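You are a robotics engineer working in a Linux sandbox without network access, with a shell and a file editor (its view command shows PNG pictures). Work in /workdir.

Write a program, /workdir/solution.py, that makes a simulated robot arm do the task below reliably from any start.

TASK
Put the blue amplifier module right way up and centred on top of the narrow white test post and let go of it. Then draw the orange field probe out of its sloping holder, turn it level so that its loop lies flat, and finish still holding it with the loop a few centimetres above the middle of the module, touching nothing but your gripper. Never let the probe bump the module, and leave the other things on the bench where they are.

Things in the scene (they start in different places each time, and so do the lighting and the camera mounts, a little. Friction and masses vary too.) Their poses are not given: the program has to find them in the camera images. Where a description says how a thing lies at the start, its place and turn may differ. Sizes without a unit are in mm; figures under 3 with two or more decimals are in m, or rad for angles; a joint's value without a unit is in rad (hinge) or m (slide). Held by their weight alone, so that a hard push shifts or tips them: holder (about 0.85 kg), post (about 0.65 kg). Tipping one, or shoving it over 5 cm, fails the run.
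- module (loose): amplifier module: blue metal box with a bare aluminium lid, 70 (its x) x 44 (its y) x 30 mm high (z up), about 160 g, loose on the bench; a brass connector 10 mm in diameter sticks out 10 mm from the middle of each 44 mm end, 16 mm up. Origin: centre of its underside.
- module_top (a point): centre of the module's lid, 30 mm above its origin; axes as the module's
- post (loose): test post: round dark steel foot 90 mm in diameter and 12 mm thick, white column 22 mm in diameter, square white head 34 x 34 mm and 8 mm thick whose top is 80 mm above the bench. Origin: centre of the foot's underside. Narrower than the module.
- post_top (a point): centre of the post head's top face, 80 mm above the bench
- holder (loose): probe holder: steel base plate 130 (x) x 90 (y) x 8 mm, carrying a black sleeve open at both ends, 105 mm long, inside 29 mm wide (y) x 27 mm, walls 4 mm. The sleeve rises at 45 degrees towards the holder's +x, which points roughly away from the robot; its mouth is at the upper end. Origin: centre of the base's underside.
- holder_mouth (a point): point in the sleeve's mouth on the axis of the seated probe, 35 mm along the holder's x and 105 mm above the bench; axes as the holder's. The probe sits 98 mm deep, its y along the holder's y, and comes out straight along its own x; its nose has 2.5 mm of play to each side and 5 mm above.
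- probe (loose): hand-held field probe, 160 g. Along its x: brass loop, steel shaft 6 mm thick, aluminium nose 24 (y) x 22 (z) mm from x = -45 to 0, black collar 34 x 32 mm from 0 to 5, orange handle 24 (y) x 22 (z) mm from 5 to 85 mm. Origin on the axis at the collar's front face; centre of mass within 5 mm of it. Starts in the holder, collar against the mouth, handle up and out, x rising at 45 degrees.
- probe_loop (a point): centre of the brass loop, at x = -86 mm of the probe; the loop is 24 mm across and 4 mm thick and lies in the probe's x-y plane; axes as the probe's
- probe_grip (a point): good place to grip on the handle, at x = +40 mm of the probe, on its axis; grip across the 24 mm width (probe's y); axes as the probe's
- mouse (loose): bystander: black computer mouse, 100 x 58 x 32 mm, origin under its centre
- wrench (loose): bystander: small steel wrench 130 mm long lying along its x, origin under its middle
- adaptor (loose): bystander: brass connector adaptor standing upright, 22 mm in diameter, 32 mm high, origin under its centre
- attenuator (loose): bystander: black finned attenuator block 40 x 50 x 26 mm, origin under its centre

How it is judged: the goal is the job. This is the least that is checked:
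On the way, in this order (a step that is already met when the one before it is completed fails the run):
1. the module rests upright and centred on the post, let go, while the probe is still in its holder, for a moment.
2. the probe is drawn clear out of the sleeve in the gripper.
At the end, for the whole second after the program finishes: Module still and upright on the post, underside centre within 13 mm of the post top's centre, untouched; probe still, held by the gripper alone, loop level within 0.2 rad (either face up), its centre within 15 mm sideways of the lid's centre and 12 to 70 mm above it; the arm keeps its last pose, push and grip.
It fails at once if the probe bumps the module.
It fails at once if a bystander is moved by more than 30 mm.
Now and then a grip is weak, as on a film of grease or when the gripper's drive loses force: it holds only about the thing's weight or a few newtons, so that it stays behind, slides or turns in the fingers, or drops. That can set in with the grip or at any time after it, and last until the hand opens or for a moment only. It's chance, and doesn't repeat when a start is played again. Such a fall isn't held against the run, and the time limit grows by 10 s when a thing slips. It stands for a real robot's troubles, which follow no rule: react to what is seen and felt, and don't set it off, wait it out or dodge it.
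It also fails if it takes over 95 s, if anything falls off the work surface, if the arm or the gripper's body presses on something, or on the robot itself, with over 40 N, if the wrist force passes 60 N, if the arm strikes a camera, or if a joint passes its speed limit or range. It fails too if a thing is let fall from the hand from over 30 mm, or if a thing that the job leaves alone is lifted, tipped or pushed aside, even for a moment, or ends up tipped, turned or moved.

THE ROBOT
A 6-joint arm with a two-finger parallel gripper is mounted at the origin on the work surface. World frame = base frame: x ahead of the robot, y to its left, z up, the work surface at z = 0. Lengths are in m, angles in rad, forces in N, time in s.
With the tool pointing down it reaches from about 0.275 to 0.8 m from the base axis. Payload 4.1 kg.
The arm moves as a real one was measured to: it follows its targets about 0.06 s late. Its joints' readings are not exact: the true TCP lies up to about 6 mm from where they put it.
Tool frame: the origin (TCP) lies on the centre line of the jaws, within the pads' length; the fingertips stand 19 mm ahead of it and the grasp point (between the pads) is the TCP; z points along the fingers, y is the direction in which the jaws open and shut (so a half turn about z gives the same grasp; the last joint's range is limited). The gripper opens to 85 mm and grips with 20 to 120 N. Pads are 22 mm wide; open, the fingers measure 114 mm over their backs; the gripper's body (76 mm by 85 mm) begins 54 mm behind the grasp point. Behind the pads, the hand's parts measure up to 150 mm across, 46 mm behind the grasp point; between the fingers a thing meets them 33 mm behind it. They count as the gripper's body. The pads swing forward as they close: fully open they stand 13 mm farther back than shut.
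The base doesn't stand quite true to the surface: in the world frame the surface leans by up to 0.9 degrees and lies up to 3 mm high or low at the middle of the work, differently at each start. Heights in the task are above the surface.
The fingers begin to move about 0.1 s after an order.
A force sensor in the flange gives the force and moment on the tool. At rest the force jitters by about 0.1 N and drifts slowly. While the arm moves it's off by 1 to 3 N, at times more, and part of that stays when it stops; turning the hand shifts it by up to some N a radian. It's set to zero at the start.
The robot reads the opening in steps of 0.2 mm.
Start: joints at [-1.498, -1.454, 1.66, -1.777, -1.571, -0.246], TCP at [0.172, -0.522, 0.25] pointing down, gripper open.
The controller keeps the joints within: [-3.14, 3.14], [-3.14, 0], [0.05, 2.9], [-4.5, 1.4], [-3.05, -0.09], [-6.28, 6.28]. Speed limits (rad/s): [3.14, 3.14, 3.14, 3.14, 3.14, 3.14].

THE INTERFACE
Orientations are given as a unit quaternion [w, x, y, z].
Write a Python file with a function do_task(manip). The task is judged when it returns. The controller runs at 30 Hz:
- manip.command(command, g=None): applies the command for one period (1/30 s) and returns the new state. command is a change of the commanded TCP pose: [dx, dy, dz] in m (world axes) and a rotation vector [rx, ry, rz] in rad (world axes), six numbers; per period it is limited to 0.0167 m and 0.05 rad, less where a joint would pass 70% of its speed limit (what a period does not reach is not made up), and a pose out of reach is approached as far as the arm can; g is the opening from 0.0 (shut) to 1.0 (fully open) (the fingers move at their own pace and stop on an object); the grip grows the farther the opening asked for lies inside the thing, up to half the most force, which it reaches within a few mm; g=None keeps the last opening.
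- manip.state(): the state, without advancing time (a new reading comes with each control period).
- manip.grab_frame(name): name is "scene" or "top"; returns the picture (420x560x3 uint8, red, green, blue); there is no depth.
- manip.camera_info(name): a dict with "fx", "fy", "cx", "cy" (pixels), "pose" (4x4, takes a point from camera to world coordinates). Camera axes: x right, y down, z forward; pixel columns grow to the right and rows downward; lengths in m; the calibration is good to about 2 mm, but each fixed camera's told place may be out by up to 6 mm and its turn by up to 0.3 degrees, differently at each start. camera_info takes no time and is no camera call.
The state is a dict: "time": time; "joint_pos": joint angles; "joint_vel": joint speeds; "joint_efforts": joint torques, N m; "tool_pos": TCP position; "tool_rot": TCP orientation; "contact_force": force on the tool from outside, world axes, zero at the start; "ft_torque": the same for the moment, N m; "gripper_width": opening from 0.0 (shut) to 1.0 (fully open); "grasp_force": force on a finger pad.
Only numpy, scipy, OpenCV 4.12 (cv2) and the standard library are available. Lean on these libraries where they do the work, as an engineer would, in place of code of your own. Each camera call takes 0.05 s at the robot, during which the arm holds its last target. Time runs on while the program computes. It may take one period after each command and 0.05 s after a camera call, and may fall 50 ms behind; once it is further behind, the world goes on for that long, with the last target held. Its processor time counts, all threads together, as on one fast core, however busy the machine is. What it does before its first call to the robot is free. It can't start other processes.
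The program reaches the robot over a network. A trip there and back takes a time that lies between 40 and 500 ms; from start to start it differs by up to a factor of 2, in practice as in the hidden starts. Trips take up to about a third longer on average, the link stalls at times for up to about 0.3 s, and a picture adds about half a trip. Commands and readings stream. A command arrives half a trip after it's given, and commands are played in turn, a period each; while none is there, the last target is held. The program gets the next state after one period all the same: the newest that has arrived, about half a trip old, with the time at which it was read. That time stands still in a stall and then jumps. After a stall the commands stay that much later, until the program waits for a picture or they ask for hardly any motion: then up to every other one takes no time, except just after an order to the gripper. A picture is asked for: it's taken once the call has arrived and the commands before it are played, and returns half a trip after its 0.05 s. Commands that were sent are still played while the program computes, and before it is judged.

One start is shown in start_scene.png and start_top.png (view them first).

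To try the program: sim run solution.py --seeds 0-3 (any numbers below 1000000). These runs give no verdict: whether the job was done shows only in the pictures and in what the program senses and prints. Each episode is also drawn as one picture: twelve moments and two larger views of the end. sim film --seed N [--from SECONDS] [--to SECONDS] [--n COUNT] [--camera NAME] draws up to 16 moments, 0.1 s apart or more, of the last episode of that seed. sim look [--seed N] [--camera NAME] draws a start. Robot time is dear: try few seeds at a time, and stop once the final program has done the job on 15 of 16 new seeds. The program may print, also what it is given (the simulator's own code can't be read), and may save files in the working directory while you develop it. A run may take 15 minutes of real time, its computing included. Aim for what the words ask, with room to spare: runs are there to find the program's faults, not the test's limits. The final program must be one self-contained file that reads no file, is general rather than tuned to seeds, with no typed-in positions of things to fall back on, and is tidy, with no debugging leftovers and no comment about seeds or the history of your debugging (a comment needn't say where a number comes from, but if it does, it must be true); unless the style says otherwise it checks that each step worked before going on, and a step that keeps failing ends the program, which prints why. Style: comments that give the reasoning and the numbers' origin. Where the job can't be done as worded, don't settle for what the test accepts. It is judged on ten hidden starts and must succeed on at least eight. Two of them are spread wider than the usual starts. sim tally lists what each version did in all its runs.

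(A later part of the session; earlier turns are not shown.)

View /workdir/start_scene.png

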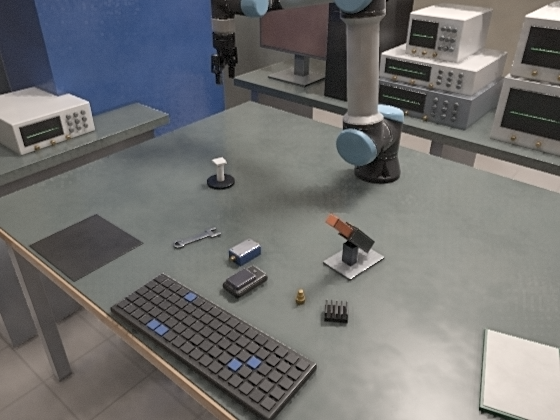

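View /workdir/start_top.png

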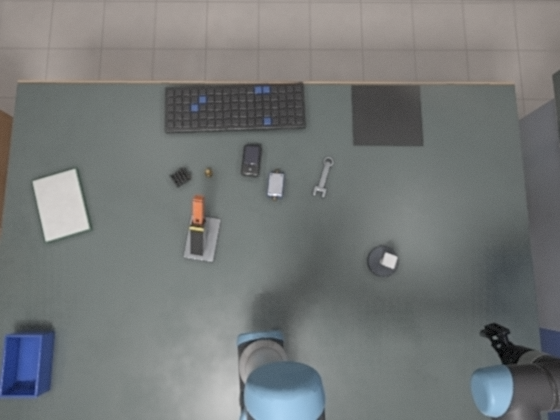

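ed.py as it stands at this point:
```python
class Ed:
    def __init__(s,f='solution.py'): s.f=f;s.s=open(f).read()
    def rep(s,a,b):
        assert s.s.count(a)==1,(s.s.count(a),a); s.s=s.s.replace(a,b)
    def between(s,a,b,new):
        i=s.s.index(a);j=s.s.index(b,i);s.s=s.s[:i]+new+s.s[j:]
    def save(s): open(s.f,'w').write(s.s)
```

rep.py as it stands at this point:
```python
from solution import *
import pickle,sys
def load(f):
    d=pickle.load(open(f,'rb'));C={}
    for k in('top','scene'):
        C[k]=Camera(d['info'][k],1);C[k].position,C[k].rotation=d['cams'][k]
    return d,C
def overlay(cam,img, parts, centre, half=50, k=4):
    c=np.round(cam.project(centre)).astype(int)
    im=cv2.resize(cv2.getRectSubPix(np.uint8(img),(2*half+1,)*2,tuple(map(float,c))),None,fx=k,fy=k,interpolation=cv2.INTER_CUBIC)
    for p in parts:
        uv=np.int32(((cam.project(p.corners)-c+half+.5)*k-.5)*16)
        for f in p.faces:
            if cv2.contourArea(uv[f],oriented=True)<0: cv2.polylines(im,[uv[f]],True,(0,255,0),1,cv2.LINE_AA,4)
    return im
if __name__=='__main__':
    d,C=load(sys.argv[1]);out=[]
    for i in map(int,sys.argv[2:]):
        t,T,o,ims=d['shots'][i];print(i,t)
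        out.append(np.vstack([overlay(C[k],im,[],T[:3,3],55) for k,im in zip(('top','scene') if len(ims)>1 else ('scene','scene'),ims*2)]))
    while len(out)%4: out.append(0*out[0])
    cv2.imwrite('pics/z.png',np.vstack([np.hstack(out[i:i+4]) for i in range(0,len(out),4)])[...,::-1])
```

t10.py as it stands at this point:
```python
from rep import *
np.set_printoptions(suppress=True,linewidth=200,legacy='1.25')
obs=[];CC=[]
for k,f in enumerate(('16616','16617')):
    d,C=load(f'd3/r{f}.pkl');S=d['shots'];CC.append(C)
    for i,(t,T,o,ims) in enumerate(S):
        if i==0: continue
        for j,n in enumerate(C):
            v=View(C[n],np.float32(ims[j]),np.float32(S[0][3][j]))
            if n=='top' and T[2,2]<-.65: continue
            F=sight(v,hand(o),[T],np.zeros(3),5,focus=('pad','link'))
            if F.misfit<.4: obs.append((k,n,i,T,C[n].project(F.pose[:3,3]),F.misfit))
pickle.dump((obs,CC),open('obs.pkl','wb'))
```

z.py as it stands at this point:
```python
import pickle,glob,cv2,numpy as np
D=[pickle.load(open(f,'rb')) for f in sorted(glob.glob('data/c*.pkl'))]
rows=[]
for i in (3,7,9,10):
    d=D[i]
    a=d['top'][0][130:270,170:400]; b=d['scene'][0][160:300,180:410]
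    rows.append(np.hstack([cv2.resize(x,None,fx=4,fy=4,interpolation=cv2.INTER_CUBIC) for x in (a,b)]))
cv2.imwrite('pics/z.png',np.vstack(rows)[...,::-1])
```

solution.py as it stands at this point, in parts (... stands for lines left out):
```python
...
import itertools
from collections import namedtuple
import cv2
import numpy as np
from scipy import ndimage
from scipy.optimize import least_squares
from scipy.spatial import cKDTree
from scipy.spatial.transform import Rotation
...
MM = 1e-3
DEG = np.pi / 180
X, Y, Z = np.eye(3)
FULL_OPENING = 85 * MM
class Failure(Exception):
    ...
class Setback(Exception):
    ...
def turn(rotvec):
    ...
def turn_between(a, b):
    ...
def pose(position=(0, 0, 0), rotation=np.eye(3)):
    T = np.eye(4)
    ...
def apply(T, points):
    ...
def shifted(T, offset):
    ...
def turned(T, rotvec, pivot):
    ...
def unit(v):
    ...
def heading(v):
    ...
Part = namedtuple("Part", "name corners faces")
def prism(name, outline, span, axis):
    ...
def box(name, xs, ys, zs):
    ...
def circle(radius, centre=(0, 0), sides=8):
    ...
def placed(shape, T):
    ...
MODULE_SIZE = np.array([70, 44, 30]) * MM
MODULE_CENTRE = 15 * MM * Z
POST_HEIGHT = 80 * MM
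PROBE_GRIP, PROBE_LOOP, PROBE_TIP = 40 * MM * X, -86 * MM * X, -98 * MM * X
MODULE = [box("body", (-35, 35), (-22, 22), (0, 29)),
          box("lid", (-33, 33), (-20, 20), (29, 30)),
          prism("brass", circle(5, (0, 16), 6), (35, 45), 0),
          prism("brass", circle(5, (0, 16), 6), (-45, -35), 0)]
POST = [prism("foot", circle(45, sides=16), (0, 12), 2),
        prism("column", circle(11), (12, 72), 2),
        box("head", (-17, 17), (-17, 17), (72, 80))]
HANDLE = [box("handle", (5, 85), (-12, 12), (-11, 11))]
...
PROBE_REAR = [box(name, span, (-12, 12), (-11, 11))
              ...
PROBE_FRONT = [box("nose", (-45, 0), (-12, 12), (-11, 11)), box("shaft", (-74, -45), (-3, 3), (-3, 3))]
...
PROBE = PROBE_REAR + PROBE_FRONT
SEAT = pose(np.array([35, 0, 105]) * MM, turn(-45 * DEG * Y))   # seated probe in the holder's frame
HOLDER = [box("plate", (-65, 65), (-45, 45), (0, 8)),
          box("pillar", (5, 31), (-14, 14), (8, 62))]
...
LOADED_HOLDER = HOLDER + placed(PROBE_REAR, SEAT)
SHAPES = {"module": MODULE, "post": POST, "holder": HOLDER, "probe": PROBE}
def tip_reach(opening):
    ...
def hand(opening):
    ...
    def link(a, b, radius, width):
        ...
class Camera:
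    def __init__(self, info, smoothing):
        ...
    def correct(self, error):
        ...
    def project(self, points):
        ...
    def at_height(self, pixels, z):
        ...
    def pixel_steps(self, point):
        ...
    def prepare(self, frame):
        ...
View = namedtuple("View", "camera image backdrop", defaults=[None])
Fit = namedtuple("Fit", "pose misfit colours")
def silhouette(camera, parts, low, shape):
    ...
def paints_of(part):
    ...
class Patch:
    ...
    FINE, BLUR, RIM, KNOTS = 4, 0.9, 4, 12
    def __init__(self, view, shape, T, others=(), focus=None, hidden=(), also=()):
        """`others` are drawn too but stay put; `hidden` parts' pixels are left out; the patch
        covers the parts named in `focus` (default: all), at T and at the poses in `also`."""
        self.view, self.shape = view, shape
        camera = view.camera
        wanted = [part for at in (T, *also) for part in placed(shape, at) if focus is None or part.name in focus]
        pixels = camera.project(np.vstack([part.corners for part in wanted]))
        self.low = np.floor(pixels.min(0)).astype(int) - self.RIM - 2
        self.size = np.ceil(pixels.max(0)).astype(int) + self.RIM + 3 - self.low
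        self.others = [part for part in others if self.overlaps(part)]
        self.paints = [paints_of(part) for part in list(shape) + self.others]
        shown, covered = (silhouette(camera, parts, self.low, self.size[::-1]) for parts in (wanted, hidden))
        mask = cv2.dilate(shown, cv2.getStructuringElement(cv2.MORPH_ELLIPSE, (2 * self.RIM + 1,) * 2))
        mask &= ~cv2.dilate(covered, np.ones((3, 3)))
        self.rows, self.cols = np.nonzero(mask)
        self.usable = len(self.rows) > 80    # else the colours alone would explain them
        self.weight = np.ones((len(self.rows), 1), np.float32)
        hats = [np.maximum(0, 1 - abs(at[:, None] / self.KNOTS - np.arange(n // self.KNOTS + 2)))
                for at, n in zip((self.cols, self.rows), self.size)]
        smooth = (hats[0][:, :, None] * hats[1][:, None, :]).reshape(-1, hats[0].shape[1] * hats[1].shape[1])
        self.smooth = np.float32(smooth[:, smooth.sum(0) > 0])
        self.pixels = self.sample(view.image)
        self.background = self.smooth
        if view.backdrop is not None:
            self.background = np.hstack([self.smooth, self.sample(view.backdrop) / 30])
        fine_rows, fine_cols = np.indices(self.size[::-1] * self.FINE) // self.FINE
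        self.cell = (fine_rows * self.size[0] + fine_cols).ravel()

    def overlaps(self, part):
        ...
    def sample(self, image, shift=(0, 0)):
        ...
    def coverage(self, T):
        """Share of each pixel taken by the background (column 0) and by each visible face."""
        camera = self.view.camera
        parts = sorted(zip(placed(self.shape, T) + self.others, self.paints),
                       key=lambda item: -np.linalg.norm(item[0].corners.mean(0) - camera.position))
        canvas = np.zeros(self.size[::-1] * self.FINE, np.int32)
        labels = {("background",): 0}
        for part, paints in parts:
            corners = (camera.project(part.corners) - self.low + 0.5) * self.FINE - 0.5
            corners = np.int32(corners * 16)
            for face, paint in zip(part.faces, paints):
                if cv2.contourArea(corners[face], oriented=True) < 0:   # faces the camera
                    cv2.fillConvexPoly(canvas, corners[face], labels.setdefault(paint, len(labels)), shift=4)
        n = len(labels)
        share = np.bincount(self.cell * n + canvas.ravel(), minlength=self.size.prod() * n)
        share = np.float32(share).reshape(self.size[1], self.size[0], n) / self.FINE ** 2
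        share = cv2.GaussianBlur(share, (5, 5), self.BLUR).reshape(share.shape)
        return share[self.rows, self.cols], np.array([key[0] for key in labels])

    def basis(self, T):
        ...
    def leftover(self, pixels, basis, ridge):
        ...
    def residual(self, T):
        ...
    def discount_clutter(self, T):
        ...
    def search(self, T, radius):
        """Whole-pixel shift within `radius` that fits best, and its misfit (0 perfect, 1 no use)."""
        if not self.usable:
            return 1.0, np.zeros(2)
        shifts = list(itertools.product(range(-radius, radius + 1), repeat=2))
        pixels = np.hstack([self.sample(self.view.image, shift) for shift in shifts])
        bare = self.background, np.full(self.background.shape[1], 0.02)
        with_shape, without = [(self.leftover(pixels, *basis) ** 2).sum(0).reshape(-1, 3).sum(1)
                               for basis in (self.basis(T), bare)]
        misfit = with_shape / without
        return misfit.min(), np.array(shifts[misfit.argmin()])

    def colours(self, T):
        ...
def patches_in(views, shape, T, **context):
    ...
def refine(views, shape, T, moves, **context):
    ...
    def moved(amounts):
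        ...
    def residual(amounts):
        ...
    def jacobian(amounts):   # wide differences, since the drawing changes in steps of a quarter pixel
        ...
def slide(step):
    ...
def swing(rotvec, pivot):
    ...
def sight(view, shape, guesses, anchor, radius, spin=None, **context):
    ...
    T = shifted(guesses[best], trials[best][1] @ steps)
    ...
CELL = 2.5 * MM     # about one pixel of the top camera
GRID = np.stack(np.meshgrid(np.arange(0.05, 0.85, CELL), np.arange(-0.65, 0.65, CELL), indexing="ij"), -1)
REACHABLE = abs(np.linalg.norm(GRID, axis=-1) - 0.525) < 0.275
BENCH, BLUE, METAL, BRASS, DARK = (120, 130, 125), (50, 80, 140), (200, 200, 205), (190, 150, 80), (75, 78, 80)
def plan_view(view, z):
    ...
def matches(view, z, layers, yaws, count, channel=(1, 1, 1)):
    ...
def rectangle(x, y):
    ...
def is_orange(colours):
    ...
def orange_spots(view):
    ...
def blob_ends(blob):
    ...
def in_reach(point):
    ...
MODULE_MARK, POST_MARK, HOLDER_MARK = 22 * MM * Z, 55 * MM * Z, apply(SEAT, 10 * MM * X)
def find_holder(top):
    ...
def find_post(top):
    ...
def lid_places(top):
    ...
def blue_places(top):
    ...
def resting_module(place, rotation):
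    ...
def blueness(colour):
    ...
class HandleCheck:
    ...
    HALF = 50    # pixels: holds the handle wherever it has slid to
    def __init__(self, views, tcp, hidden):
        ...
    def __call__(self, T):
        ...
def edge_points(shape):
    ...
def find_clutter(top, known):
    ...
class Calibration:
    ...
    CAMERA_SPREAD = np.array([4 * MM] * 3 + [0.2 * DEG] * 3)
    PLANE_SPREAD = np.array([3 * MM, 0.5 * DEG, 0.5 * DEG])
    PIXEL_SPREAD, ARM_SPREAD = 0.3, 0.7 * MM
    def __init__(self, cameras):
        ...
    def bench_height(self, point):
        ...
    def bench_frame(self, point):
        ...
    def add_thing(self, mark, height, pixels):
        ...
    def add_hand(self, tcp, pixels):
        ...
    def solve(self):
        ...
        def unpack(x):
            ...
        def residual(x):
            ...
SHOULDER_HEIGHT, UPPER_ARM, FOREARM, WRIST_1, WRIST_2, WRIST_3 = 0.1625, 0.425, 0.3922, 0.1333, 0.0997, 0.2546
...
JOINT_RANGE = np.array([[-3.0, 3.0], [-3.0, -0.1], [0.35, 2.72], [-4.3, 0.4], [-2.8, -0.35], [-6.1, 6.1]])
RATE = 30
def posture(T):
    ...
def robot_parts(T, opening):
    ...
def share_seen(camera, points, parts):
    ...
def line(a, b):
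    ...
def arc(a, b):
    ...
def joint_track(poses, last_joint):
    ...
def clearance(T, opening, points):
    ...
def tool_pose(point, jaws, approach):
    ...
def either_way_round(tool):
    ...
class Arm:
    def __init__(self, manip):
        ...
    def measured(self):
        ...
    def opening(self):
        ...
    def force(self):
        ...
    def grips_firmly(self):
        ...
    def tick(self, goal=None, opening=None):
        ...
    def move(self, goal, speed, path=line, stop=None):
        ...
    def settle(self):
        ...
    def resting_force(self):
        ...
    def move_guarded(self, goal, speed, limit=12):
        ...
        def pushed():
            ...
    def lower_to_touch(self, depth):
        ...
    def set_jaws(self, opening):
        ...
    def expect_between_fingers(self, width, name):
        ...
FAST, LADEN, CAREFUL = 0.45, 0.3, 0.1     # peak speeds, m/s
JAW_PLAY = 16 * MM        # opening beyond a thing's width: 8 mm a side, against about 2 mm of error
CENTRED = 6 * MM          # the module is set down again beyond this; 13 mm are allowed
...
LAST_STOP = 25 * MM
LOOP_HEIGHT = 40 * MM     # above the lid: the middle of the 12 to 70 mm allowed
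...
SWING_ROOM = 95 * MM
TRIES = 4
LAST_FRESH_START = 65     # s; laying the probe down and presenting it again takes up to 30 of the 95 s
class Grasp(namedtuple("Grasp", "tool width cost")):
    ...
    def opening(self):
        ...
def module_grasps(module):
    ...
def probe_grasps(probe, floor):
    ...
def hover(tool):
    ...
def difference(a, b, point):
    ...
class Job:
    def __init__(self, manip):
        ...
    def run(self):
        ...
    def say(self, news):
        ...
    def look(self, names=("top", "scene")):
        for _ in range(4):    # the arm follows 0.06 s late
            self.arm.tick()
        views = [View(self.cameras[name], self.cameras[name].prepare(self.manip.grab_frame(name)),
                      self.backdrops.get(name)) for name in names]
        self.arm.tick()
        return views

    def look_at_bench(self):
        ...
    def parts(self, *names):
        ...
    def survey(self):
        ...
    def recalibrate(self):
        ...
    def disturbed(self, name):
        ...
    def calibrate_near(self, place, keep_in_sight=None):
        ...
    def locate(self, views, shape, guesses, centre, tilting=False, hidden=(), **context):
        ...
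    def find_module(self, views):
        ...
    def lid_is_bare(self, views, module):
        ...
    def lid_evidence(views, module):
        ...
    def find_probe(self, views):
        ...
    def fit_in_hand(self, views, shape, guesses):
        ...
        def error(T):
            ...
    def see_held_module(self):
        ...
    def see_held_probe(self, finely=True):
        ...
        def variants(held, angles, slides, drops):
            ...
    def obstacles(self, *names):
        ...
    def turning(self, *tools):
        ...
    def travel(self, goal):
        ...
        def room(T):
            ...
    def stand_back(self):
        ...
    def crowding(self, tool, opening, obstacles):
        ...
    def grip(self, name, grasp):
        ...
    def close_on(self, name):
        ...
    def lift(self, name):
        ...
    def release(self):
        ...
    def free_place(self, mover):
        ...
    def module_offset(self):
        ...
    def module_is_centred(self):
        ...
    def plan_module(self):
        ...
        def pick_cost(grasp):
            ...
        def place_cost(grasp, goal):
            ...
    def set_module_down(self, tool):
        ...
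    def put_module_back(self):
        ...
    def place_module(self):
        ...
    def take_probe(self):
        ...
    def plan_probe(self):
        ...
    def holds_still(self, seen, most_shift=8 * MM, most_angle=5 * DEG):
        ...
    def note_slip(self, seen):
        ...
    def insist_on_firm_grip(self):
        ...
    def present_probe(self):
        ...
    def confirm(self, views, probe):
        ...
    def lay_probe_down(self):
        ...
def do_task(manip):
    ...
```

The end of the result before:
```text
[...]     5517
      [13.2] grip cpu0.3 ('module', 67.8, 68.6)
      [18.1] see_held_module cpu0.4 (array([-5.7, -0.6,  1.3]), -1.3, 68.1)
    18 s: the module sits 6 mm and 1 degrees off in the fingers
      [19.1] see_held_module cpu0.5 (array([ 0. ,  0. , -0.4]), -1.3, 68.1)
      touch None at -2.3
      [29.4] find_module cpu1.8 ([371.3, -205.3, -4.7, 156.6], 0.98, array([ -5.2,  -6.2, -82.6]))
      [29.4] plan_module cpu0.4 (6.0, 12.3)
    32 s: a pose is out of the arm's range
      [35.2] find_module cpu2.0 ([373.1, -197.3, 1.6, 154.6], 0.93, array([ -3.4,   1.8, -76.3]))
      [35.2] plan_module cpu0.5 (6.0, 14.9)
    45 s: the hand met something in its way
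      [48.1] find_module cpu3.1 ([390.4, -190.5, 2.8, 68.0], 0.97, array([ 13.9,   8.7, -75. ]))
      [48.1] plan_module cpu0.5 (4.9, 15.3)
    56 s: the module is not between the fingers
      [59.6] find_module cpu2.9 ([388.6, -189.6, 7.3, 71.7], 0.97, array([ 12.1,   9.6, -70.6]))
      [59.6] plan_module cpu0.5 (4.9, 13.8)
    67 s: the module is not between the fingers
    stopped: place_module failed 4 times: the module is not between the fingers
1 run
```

```bash
cd /workdir; python3 - <<'E'
from ed import Ed
e=Ed()
e.rep('''        parts = sorted(zip(placed(self.shape, T) + self.others, self.paints),
                       key=lambda item: -np.linalg.norm(item[0].corners.mean(0) - camera.position))
''','''        parts = list(zip(self.others + ([] if T is None else placed(self.shape, T)), self.paints))
        parts.sort(key=lambda item: -np.linalg.norm(item[0].corners.mean(0) - camera.position))
''')
e.rep("for part in list(shape) + self.others]","for part in self.others + shape]")
e.rep('''and by each visible face."""''','''and by each visible face; T=None leaves the shape out."""''')
e.rep('''        bare = self.background, np.full(self.background.shape[1], 0.02)
''','')
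e.rep('''[(self.leftover(pixels, *basis) ** 2).sum(0).reshape(-1, 3).sum(1)
                               for basis in (self.basis(T), bare)]''','''[(self.leftover(pixels, *self.basis(at)) ** 2).sum(0).reshape(-1, 3).sum(1)
                               for at in (T, None)]''')
e.rep("and its misfit (0 perfect, 1 no use)","and its misfit: error with the shape over error without")
e.rep('''                arm.tick()
                if arm.grips_firmly == firm:''','''                self.held = shifted(self.held, (seen - self.held)[0, 3] * X)    # a miss along its length
                arm.tick()
                if arm.grips_firmly == firm:''')
e.rep("self.held = shifted(self.held, (seen - self.held)[0, 3] * X)    # a miss along its length","# Its height is found by touch and its turn is safer left as planned; take only the sideways miss.\n                self.held = shifted(self.held, (apply(seen, MODULE_CENTRE) - apply(self.held, MODULE_CENTRE)) * X)")
e.save()
E
cat > t15.py <<'E'
from rep import *
import glob,time,sys
np.set_printoptions(suppress=True,linewidth=200,legacy='1.25',precision=2)
_loc=Job.locate
def loc(s,v,sh,g,c,**k):
    f=_loc(s,v,sh,g,c,**k);print('     ',round(f.misfit,2),(f.pose[:3,3]*1e3).round(),f.pose[2,:3].round(2),k.get('tilting',''));return f
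Job.locate=loc
out=[]
for f,i in [(a.split(':')[0],int(a.split(':')[1])) for a in sys.argv[1:]]:
    d,C=load(f'd3/r{f}.pkl');t,T,o,ims=d['shots'][i]
    j=Job.__new__(Job);j.poses=d['poses'];j.probe_seated=True;j.poses['probe']=j.poses['holder']@SEAT;j.calibration=Calibration([]);j.calibration.plane,j.calibration.middle=d['plane']
    views=[View(C[n],np.float32(im)) for n,im in zip(C,ims)];print(f,i,t,T[:3,3]);t0=time.time()
    try: M=j.find_module(views)
    except Failure as e: print(e);M=j.poses['post']
    print(' ->',M[:3,3],M[2,:3],round(time.time()-t0,1))
    out.append(np.vstack([overlay(v.camera,v.image,placed(MODULE,M),M[:3,3],45,4) for v in views]))
cv2.imwrite('pics/z.png',np.hstack(out)[...,::-1])
E
OMP_NUM_THREADS=1 python3 t15.py 1060:2 3468:2 5517:4 1059:3 3469:2
```

View /workdir/pics/z.png

```text
1060 2 18.2167 [ 0.17 -0.52  0.25]
      11.96 [ 433. -140.   82.] [ 0.01 -0.01  1.  ] 
      0.07 [ 631. -143.    0.] [0. 0. 1.] 
      0.84 [389. 256.   4.] [0. 0. 1.] 
      0.97 [ 428. -125.   -2.] [0. 0. 1.] 
      0.7 [ 675. -245.    1.] [0. 0. 1.] 
 -> [ 0.63 -0.14  0.  ] [0. 0. 1.] 1.4
3468 2 17.475 [ 0.51 -0.24  0.13]
      0.34 [ 524. -233.   84.] [-0.01  0.    1.  ] 
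      1.01 [671. -56.  -0.] [0. 0. 1.] 
      0.82 [ 273. -270.    4.] [0. 0. 1.] 
      0.78 [647. 391.  -4.] [0. 0. 1.] 
      0.25 [ 659. -433.    2.] [0. 0. 1.] 
      0.24 [ 668. -444.    3.] [-0.19 -0.17  0.97] True
      0.16 [406. 195.  22.] [0. 1. 0.] 
      0.18 [406. 195.  22.] [-0.  1. -0.] True
      0.34 [422. 200.  30.] [ 0.  0. -1.] 
      0.32 [422. 200.  30.] [ 0.  0. -1.] True
      0.66 [169. 342.  20.] [0. 1. 0.] 
      0.86 [175. 347.  27.] [ 0.  0. -1.] 
 -> [0.41 0.19 0.02] [-0.  1. -0.] 1.9
5517 4 29.45 [ 0.17 -0.52  0.25]
      6.12 [ 372. -203.   81.] [0. 0. 1.] 
      0.96 [ 360. -198.    8.] [0. 0. 1.] 
      0.7 [ 216. -459.   -3.] [0. 0. 1.] 
      1.01 [498. 227.  -0.] [0. 0. 1.] 
      2.23 [705. 357.  -6.] [0. 0. 1.] 
      0.2 [531. -74.  18.] [0. 1. 0.] 
      0.2 [531. -74.  18.] [-0.  1. -0.] True
      0.92 [532. -90.  28.] [ 0.  0. -1.] 
      0.59 [713.  38.  13.] [0. 1. 0.] 
      0.46 [719.  20.  35.] [ 0.  0. -1.] 
 -> [ 0.53 -0.07  0.02] [-0.  1. -0.] 2.6
1059 3 24.125 [0.44 0.4  0.16]
      0.17 [ 625. -167.   84.] [-0. -0.  1.] 
 -> [ 0.63 -0.17  0.08] [-0. -0.  1.] 0.4
3469 2 19.1583 [ 0.55 -0.17  0.13]
      1.06 [ 559. -180.   85.] [-0.    0.01  1.  ] 
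      0.34 [385.   5.   2.] [0. 0. 1.] 
      0.34 [384.   5.   2.] [0.03 0.04 1.  ] True
      0.57 [767. 191.   2.] [0. 0. 1.] 
      0.59 [ 759. -200.    4.] [0. 0. 1.] 
      0.27 [515. 169.   1.] [0. 0. 1.] 
      0.32 [515. 169.   1.] [0. 0. 1.] True
      0.58 [135. 339.  22.] [0. 1. 0.] 
      0.83 [139. 343.  29.] [ 0.  0. -1.] 
      0.47 [ 275. -151.   25.] [0. 1. 0.] 
      0.52 [ 281. -171.   33.] [ 0.  0. -1.] 
the module is not to be seen
 -> [ 0.55 -0.17  0.  ] [-0. -0.  1.] 1.4
Traceback (most recent call last):
  File "/workdir/t15.py", line 17, in <module>
    cv2.imwrite('pics/z.png',np.hstack(out)[...,::-1])
                             ~~~~~~~~~^^^^^
ValueError: all the input array dimensions except for the concatenation axis must match exactly, but along dimension 0, the array at index 0 has size 728 and the array at index 1 has size 364
```

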